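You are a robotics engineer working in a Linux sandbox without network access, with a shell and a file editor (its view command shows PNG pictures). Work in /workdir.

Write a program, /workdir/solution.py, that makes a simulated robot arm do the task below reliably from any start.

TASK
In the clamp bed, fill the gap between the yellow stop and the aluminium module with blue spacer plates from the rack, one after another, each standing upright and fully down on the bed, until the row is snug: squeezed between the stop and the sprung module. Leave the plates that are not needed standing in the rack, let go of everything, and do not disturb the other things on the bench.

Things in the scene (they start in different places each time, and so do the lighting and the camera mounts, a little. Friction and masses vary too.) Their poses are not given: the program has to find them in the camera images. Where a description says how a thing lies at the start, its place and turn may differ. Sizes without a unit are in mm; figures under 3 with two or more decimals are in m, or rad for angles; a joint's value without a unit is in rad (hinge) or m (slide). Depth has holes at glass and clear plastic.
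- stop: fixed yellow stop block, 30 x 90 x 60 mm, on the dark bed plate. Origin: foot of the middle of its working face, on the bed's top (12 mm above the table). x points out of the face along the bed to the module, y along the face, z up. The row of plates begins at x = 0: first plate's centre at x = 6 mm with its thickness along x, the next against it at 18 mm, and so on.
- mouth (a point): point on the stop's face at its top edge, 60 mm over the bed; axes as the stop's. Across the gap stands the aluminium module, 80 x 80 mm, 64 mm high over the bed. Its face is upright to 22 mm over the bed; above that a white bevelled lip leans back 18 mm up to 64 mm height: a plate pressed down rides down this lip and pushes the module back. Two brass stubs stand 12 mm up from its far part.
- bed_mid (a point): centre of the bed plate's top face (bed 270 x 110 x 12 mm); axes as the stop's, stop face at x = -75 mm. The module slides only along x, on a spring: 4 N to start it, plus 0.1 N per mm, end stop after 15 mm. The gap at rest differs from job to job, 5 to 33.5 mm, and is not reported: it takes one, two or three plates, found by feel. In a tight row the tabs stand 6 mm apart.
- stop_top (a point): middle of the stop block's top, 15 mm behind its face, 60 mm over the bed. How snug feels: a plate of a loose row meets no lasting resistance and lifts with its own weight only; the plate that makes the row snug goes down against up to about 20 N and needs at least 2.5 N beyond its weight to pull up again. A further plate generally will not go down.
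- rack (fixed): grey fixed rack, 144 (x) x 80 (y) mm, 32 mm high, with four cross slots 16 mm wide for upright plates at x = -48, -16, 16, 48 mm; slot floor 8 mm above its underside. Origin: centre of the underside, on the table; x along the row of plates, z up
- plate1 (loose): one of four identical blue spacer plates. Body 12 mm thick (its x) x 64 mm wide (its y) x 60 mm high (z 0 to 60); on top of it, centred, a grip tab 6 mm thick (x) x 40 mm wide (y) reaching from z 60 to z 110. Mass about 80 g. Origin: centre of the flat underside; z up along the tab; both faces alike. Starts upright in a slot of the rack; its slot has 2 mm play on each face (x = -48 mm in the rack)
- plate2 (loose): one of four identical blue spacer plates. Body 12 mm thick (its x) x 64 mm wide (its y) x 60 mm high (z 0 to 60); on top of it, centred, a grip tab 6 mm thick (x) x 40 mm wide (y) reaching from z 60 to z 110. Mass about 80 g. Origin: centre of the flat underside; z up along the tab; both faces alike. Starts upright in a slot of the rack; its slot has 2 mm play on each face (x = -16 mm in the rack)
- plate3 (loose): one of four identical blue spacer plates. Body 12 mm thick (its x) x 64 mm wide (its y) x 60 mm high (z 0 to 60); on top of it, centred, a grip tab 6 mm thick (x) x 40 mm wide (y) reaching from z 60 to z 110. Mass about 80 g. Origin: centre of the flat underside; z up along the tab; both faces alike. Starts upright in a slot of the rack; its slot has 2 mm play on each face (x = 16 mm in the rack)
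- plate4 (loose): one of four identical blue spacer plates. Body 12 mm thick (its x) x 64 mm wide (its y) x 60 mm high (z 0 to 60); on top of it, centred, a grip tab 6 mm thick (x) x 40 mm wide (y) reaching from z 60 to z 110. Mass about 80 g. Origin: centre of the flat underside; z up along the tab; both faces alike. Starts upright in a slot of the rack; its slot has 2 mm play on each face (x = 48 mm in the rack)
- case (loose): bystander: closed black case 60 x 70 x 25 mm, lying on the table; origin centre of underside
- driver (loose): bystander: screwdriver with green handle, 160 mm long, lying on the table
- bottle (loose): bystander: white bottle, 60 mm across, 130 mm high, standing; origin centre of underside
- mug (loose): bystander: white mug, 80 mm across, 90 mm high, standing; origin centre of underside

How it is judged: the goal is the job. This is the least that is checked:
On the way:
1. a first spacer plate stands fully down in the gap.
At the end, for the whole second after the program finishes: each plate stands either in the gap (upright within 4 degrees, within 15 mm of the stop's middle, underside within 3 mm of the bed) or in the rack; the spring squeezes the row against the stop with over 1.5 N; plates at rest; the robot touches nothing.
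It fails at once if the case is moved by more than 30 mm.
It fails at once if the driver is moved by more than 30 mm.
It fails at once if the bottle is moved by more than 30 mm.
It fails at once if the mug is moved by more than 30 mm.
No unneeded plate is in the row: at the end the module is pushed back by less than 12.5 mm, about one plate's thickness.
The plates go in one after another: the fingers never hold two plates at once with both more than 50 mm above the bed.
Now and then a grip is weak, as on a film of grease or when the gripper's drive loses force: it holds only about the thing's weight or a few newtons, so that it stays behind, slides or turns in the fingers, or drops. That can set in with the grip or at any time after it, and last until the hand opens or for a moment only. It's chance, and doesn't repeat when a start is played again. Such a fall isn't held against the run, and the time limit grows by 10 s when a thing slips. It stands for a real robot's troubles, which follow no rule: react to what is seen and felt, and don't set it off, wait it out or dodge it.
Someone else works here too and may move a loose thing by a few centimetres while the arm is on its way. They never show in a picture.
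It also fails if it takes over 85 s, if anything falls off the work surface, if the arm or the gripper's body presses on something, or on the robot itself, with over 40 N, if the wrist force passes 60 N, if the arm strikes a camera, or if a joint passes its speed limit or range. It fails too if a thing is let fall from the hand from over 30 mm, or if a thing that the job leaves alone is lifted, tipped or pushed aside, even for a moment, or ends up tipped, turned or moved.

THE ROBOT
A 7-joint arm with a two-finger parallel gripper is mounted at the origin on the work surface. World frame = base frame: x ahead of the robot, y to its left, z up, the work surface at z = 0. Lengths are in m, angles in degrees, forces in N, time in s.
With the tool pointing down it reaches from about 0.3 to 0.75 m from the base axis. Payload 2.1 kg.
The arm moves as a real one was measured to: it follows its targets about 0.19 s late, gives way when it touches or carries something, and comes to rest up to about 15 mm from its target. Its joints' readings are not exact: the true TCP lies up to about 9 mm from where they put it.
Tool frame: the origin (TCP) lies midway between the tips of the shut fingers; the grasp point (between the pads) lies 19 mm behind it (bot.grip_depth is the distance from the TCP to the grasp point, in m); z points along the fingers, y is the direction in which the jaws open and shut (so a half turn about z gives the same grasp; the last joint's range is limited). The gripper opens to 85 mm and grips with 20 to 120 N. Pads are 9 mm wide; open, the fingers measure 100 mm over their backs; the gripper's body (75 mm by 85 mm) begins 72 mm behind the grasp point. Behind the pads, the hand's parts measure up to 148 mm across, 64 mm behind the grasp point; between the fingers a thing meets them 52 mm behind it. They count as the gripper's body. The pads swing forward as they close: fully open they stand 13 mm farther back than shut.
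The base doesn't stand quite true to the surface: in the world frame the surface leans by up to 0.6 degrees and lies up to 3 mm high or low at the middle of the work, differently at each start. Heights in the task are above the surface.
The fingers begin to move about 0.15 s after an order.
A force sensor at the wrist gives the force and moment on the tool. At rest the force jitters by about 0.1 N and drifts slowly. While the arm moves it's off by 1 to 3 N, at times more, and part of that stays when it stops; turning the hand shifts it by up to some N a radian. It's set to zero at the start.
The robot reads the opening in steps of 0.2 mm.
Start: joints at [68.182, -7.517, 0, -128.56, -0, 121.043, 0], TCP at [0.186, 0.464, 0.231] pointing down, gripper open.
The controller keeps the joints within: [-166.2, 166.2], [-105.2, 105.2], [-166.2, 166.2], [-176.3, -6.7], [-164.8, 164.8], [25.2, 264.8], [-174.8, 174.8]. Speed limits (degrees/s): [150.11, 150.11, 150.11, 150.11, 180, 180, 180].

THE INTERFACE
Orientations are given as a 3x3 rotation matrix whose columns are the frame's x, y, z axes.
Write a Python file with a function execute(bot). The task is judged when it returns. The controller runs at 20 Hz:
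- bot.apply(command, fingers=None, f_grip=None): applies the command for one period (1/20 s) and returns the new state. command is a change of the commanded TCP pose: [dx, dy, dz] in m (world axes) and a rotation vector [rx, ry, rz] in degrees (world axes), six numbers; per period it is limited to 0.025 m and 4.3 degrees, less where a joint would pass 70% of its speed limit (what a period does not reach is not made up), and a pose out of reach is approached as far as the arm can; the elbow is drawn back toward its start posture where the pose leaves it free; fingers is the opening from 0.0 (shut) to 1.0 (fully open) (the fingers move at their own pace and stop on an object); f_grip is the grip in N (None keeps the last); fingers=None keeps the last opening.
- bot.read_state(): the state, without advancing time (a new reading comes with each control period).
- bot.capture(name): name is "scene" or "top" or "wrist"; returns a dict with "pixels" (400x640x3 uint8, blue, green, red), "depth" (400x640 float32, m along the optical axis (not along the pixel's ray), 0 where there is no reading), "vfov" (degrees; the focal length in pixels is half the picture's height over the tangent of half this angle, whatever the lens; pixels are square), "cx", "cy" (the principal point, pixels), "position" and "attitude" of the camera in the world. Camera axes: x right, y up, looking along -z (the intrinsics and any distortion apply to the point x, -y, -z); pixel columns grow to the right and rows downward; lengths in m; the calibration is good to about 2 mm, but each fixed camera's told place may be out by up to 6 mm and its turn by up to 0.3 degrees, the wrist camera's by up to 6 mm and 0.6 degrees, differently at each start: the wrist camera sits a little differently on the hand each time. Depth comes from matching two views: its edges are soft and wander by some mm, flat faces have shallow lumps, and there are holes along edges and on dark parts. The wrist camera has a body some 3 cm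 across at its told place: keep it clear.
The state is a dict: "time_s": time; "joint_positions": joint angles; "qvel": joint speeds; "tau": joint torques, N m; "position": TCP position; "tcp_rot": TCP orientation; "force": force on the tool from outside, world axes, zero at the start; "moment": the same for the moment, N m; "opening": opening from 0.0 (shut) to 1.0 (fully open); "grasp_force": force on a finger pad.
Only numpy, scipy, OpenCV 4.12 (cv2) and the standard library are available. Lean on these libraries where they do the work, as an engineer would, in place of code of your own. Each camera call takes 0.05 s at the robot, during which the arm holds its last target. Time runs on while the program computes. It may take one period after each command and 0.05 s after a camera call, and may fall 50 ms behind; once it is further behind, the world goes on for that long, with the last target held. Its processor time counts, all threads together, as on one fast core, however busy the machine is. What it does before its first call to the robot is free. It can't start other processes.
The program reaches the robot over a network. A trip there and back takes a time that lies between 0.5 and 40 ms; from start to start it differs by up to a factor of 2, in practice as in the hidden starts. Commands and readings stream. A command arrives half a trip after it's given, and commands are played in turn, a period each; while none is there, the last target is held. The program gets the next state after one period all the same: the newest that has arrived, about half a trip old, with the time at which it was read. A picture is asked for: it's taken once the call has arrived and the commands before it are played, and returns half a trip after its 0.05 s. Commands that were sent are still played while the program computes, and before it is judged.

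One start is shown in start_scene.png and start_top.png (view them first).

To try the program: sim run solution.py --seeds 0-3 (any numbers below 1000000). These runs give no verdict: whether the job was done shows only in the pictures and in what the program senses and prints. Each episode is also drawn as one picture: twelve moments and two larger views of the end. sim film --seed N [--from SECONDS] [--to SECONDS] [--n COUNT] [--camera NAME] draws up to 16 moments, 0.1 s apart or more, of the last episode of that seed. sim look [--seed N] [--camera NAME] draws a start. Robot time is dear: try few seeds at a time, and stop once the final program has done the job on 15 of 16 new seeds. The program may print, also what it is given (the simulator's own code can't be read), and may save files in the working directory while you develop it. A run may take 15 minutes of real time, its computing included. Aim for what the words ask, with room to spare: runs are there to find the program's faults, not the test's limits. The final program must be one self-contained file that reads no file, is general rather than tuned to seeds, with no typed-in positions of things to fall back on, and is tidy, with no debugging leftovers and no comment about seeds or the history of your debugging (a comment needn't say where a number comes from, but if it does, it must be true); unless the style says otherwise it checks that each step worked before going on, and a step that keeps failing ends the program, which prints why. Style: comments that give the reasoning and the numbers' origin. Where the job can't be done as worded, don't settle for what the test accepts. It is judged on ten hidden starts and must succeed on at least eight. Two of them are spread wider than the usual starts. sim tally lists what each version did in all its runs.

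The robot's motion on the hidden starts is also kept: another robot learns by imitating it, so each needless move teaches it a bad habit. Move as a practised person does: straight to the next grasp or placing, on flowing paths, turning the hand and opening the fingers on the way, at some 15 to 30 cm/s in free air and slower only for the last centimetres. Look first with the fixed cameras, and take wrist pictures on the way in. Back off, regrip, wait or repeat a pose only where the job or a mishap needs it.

View /workdir/start_scene.png

View /workdir/start_top.png

```bash
cd /workdir; ls -la; sim --help; sim run --help; sim film --help; sim look --help; nproc; python3 -V
```

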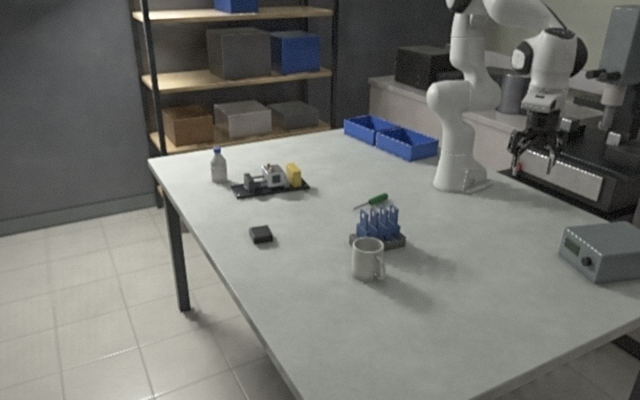

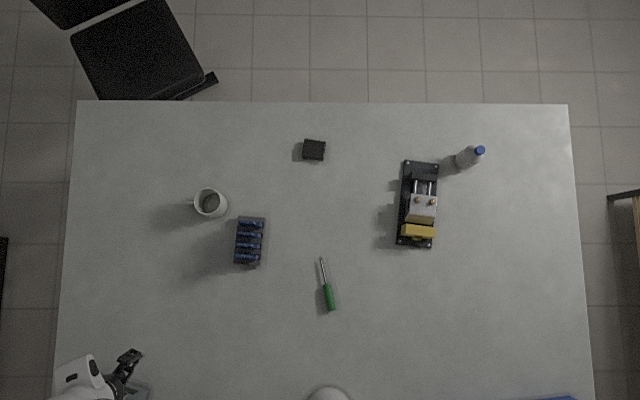

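```text
total 680
drwxr-xr-x  3 agent agent   4096 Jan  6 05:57 .
drwxr-xr-x 23 root  root    4096 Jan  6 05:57 ..
drwxr-xr-x  2 agent agent   4096 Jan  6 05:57 pics
-rw-r--r--  1 agent agent 338411 Jan  1  1970 start_scene.png
-rw-r--r--  1 agent agent 340024 Jan  1  1970 start_top.png
usage: sim [-h] {run,look,film,tally} ...

positional arguments:
  {run,look,film,tally}

options:
  -h, --help            show this help message and exit
usage: sim run [-h] [--seeds SEEDS] [--film] program

positional arguments:
  program

options:
  -h, --help     show this help message and exit
  --seeds SEEDS
  --film
usage: sim film [-h] [--seed SEED] [--from START] [--to STOP] [--n N]
                [--camera CAMERA]

options:
  -h, --help       show this help message and exit
  --seed SEED
  --from START
  --to STOP
  --n N
  --camera CAMERA
usage: sim look [-h] [--seed SEED] [--camera CAMERA]

options:
  -h, --help       show this help message and exit
  --seed SEED
  --camera CAMERA
4
Python 3.13.15
```

```bash
cd /workdir; mkdir -p d; cat > grab.py <<'E'
import numpy as np, pickle, time, os
def execute(bot):
    s=bot.read_state()
    out={'s':s}
    for n in ['top','scene','wrist']:
        out[n]=bot.capture(n)
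        print(n,{k:v for k,v in out[n].items() if k not in('pixels','depth')})
    print(s, bot.grip_depth, [a for a in dir(bot) if not a.startswith('_')])
    pickle.dump(out,open('/workdir/d/g_%d.pkl'%(time.time()*1000),'wb'))
E
sim run grab.py --seeds 0-5; ls d pics; sim tally
```

```text
seed 0: ran (1.48 s)
  peaks (forces smoothed over 0.04 s; joint_speed as a share of its limit): {'wrist_N': 0.04, 'joint_speed': 0.0}
  printed:
    top {'vfov': 54.04730316714334, 'cx': 317.6765789100062, 'cy': 202.91193464459377, 'position': array([0.44478395, 0.0330533 , 1.20416739]), 'attitude': array([[-0.007323  ,  0.98982326, -0.14211367],
           [-0.99996645, -0.0077704 , -0.00259349],
           [-0.00367138,  0.14208991,  0.98984695]])}
    scene {'vfov': 43.2435514083034, 'cx': 316.5201687916336, 'cy': 202.15512616496179, 'position': array([1.2647719 , 1.28501434, 0.78412878]), 'attitude': array([[-0.87977443, -0.20786868,  0.42753663],
           [ 0.47525136, -0.40640009,  0.78036857],
           [ 0.01153674,  0.88973568,  0.45633028]])}
    wrist {'vfov': 64.4208487421488, 'cx': 316.6342975439383, 'cy': 201.56226904839318, 'position': array([0.17183365, 0.38520855, 0.40239521]), 'attitude': array([[-9.28222954e-01, -3.57555915e-01, -1.02741979e-01],
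           [ 3.72024184e-01, -8.92413142e-01, -2.55336623e-01],
           [-3.91172306e-04, -2.75231815e-01,  9.61377811e-01]])}
    {'time_s': 0.0, 'joint_positions': array([ 6.81817489e+01, -7.38908585e+00,  4.38388208e-04, -1.28564521e+02,
           -1.08237034e-06,  1.21038383e+02,  4.16486577e-04]), 'qvel': array([-0.15750382, -0.05684671, -0.12687921,  0.00696142,  0.08204585,
            0.24250704,  0.02647555]), 'tau': array([ -0.09149549, -26.75433072,  -0.20654757,  23.31983219,
             0.67340092,   2.43550344,   0.0736815 ]), 'position': array([0.18572177, 0.46391885, 0.23015458]), 'tcp_rot': array([[ 3.71662212e-01,  9.28367606e-01, -8.88078567e-04],
           [ 9.28364949e-01, -3.71663273e-01, -2.22104521e-03],
           [-2.39201261e-03,  1.01756116e-06, -9.99997139e-01]]), 'force': array([0., 0., 0.]), 'moment': array([-0.00397239, -0.00256949, -0.0059751 ]), 'grasp_force': 0.0, 'opening': 1.0004683840749415} 0.0187 ['PlanningError', 'apply', 'capture', 'grip_depth', 'read_state']
seed 1: ran (1.47 s)
  peaks (forces smoothed over 0.04 s; joint_speed as a share of its limit): {'wrist_N': 0.03, 'joint_speed': 0.0}
  printed:
    top {'vfov': 54.04730316714334, 'cx': 317.6765789100062, 'cy': 202.91193464459377, 'position': array([0.43720283, 0.05099897, 1.22384479]), 'attitude': array([[-1.99956359e-02,  9.89533074e-01, -1.42914204e-01],
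           [-9.99795397e-01, -2.02271231e-02, -1.66971251e-04],
           [-3.05596676e-03,  1.42881624e-01,  9.89735067e-01]])}
    scene {'vfov': 43.2435514083034, 'cx': 316.5201687916336, 'cy': 202.15512616496179, 'position': array([1.27349183, 1.26834684, 0.7299395 ]), 'attitude': array([[-0.87490925, -0.20173984,  0.44026678],
           [ 0.4841006 , -0.38953527,  0.78352337],
           [ 0.01343156,  0.89864526,  0.43847039]])}
    wrist {'vfov': 64.4208487421488, 'cx': 316.6342975439383, 'cy': 201.56226904839318, 'position': array([0.17183148, 0.38521358, 0.402389  ]), 'attitude': array([[-9.28223084e-01, -3.57557171e-01, -1.02736435e-01],
           [ 3.72023861e-01, -8.92417176e-01, -2.55322993e-01],
           [-3.91191468e-04, -2.75217101e-01,  9.61382023e-01]])}
    {'time_s': 0.0, 'joint_positions': array([ 6.81820205e+01, -7.38745116e+00,  4.20406628e-05, -1.28564483e+02,
            8.17965287e-05,  1.21039287e+02, -1.25261739e-04]), 'qvel': array([-0.13907438, -0.01487275,  0.17900727,  0.15566498,  0.10639885,
            0.09871277,  0.07530332]), 'tau': array([ -0.23289198, -26.4887219 ,  -0.35500401,  23.4306596 ,
             0.70496361,   2.46748677,   0.07281569]), 'position': array([0.18572315, 0.46392051, 0.230142  ]), 'tcp_rot': array([[ 3.71656082e-01,  9.28370054e-01, -8.94553417e-04],
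           [ 9.28367372e-01, -3.71657158e-01, -2.23147663e-03],
           [-2.40410326e-03, -1.13234219e-06, -9.99997110e-01]]), 'force': array([0., 0., 0.]), 'moment': array([ 0.00589629, -0.01349043,  0.00399128]), 'grasp_force': 0.0, 'opening': 1.0004683840749415} 0.0187 ['PlanningError', 'apply', 'capture', 'grip_depth', 'read_state']
seed 2: ran (1.47 s)
  peaks (forces smoothed over 0.04 s; joint_speed as a share of its limit): {'wrist_N': 0.03, 'joint_speed': 0.0}
  printed:
    top {'vfov': 54.04730316714334, 'cx': 317.6765789100062, 'cy': 202.91193464459377, 'position': array([0.43634005, 0.0587673 , 1.22712006]), 'attitude': array([[ 0.01443585,  0.98883272, -0.14832888],
           [-0.99969337,  0.01725807,  0.0177573 ],
           [ 0.02011887,  0.14802705,  0.98877865]])}
    scene {'vfov': 43.2435514083034, 'cx': 316.5201687916336, 'cy': 202.15512616496179, 'position': array([1.28259331, 1.29020862, 0.76968399]), 'attitude': array([[-0.87450914, -0.2358051 ,  0.42382746],
           [ 0.48449748, -0.38460196,  0.78571211],
           [-0.02227005,  0.89245576,  0.45058491]])}
    wrist {'vfov': 64.4208487421488, 'cx': 316.6342975439383, 'cy': 201.56226904839318, 'position': array([0.17182293, 0.38521325, 0.40240255]), 'attitude': array([[-9.28222970e-01, -3.57555471e-01, -1.02743383e-01],
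           [ 3.72024145e-01, -8.92412014e-01, -2.55340621e-01],
           [-3.90993554e-04, -2.75236049e-01,  9.61376599e-01]])}
    {'time_s': 0.0, 'joint_positions': array([ 6.81823860e+01, -7.38911574e+00,  2.29199252e-04, -1.28564620e+02,
           -2.19462407e-04,  1.21039340e+02,  7.82705575e-05]), 'qvel': array([ 0.09070374,  0.02804799,  0.08744183, -0.13529568,  0.07456362,
            0.05749471,  0.02336391]), 'tau': array([ -0.05646799, -26.80415819,  -0.20140463,  23.30310522,
             0.68276479,   2.43348687,   0.03626024]), 'position': array([0.18572059, 0.46392395, 0.23015551]), 'tcp_rot': array([[ 3.71647959e-01,  9.28373320e-01, -8.79707924e-04],
           [ 9.28370695e-01, -3.71649000e-01, -2.20770741e-03],
           [-2.37651923e-03,  3.79489687e-06, -9.99997176e-01]]), 'force': array([0., 0., 0.]), 'moment': array([ 0.00148496,  0.00774713, -0.00421938]), 'grasp_force': 0.0, 'opening': 1.0004683840749415} 0.0187 ['PlanningError', 'apply', 'capture', 'grip_depth', 'read_state']
seed 3: ran (1.47 s)
  peaks (forces smoothed over 0.04 s; joint_speed as a share of its limit): {'wrist_N': 0.05, 'joint_speed': 0.0}
  printed:
    top {'vfov': 54.04730316714334, 'cx': 317.6765789100062, 'cy': 202.91193464459377, 'position': array([0.43935271, 0.0469539 , 1.22492434]), 'attitude': array([[ 0.02336339,  0.99171833, -0.12628894],
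           [-0.99967615,  0.02190046, -0.01296022],
           [-0.0100871 ,  0.12655084,  0.99190883]])}
    scene {'vfov': 43.2435514083034, 'cx': 316.5201687916336, 'cy': 202.15512616496179, 'position': array([1.27556722, 1.27787272, 0.76966157]), 'attitude': array([[-0.87692147, -0.2286754 ,  0.42274849],
           [ 0.48041338, -0.39040232,  0.78535916],
           [-0.01455033,  0.89179235,  0.4522109 ]])}
    wrist {'vfov': 64.4208487421488, 'cx': 316.6342975439383, 'cy': 201.56226904839318, 'position': array([0.17183076, 0.38521101, 0.40239695]), 'attitude': array([[-9.28222938e-01, -3.57555771e-01, -1.02742629e-01],
           [ 3.72024225e-01, -8.92412571e-01, -2.55338559e-01],
           [-3.91038486e-04, -2.75233855e-01,  9.61377227e-01]])}
    {'time_s': 0.0, 'joint_positions': array([ 6.81821293e+01, -7.38899718e+00, -5.38409735e-05, -1.28564587e+02,
            4.48036893e-04,  1.21038972e+02,  1.42515820e-04]), 'qvel': array([ 0.01300977,  0.07985486, -0.0372277 , -0.09261083, -0.01334521,
           -0.09310984,  0.00142268]), 'tau': array([  0.21718678, -26.76948179,   0.08414194,  23.27769226,
             0.68708108,   2.45522612,   0.08015744]), 'position': array([0.1857219 , 0.4639214 , 0.23015418]), 'tcp_rot': array([[ 3.71663276e-01,  9.28367176e-01, -8.92526719e-04],
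           [ 9.28364543e-01, -3.71664347e-01, -2.21110037e-03],
           [-2.38443337e-03, -6.80535290e-06, -9.99997157e-01]]), 'force': array([0., 0., 0.]), 'moment': array([-0.00392424, -0.0054554 , -0.00834225]), 'grasp_force': 0.0, 'opening': 1.0004683840749415} 0.0187 ['PlanningError', 'apply', 'capture', 'grip_depth', 'read_state']
seed 4: ran (1.48 s)
  peaks (forces smoothed over 0.04 s; joint_speed as a share of its limit): {'wrist_N': 0.03, 'joint_speed': 0.0}
  printed:
    top {'vfov': 54.04730316714334, 'cx': 317.6765789100062, 'cy': 202.91193464459377, 'position': array([0.43534442, 0.03939257, 1.22996932]), 'attitude': array([[ 0.01182457,  0.9890094 , -0.14737903],
           [-0.99985513,  0.00988994, -0.01385277],
           [-0.01224295,  0.14752148,  0.98898308]])}
    scene {'vfov': 43.2435514083034, 'cx': 316.5201687916336, 'cy': 202.15512616496179, 'position': array([1.28520312, 1.3065004 , 0.75811173]), 'attitude': array([[-0.87027044, -0.21531953,  0.44302015],
           [ 0.49256682, -0.37548979,  0.78510212],
           [-0.00269827,  0.9014682 ,  0.43283692]])}
    wrist {'vfov': 64.4208487421488, 'cx': 316.6342975439383, 'cy': 201.56226904839318, 'position': array([0.17183236, 0.38521251, 0.40238856]), 'attitude': array([[-9.28222971e-01, -3.57557538e-01, -1.02736185e-01],
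           [ 3.72024144e-01, -8.92417284e-01, -2.55322202e-01],
           [-3.91169342e-04, -2.75216274e-01,  9.61382260e-01]])}
    {'time_s': 0.0, 'joint_positions': array([ 6.81820988e+01, -7.38739969e+00,  1.48942932e-04, -1.28564047e+02,
            1.24881454e-04,  1.21039126e+02, -4.39776438e-04]), 'qvel': array([-0.04841715, -0.06981596, -0.05393516,  0.04761801,  0.07479541,
           -0.03612079,  0.00254675]), 'tau': array([ -0.15524381, -26.54291875,  -0.32229901,  23.39790394,
             0.66848637,   2.50271711,   0.02740291]), 'position': array([0.18572239, 0.46392331, 0.2301448 ]), 'tcp_rot': array([[ 3.71648363e-01,  9.28373145e-01, -8.93473182e-04],
           [ 9.28370472e-01, -3.71649437e-01, -2.22771097e-03],
           [-2.40020584e-03, -1.54898554e-06, -9.99997120e-01]]), 'force': array([0., 0., 0.]), 'moment': array([ 0.01549504, -0.01112918,  0.0166399 ]), 'grasp_force': 0.0, 'opening': 1.0004683840749415} 0.0187 ['PlanningError', 'apply', 'capture', 'grip_depth', 'read_state']
seed 5: ran (1.48 s)
  peaks (forces smoothed over 0.04 s; joint_speed as a share of its limit): {'wrist_N': 0.02, 'joint_speed': 0.0}
  printed:
    top {'vfov': 54.04730316714334, 'cx': 317.6765789100062, 'cy': 202.91193464459377, 'position': array([0.43724761, 0.05174628, 1.21288696]), 'attitude': array([[-0.01611117,  0.990347  , -0.13767078],
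           [-0.99983573, -0.01481379,  0.01044322],
           [ 0.00830298,  0.13781642,  0.99042299]])}
    scene {'vfov': 43.2435514083034, 'cx': 316.5201687916336, 'cy': 202.15512616496179, 'position': array([1.27110581, 1.27057944, 0.77008637]), 'attitude': array([[-0.88907608, -0.18201312,  0.42001779],
           [ 0.45697715, -0.40652839,  0.79114256],
           [ 0.02675083,  0.89532446,  0.4446105 ]])}
    wrist {'vfov': 64.4208487421488, 'cx': 316.6342975439383, 'cy': 201.56226904839318, 'position': array([0.17182497, 0.38521224, 0.40240194]), 'attitude': array([[-9.28222980e-01, -3.57555233e-01, -1.02744123e-01],
           [ 3.72024121e-01, -8.92411566e-01, -2.55342223e-01],
           [-3.91095652e-04, -2.75237812e-01,  9.61376094e-01]])}
    {'time_s': 0.0, 'joint_positions': array([ 6.81821407e+01, -7.38954363e+00,  8.11964452e-05, -1.28565096e+02,
            1.86209608e-04,  1.21038633e+02, -5.20208134e-04]), 'qvel': array([-0.08158145, -0.13165276,  0.04603032,  0.00613224,  0.06363096,
           -0.18966625, -0.0863018 ]), 'tau': array([ -0.09258739, -26.86189843,  -0.23477748,  23.24841853,
             0.65819164,   2.4230635 ,   0.08800549]), 'position': array([0.18571995, 0.46391725, 0.23015435]), 'tcp_rot': array([[ 3.71647991e-01,  9.28373296e-01, -8.90559605e-04],
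           [ 9.28370648e-01, -3.71649058e-01, -2.21755359e-03],
           [-2.38969318e-03, -2.62005817e-06, -9.99997145e-01]]), 'force': array([0., 0., 0.]), 'moment': array([-0.00130951,  0.00350514,  0.00561878]), 'grasp_force': 0.0, 'opening': 1.0004683840749415} 0.0187 ['PlanningError', 'apply', 'capture', 'grip_depth', 'read_state']
6 run
d:
g_1799215093908.pkl
g_1799215093976.pkl
g_1799215094102.pkl
g_1799215094600.pkl
g_1799215100514.pkl
g_1799215100862.pkl

pics:
version 1, grab.py: 6 runs, on seeds 0-5; peak wrist force 0 N, highest fall 0 mm, largest shift of a thing to be left alone 0 mm
The program as it stands hasn't run.
```

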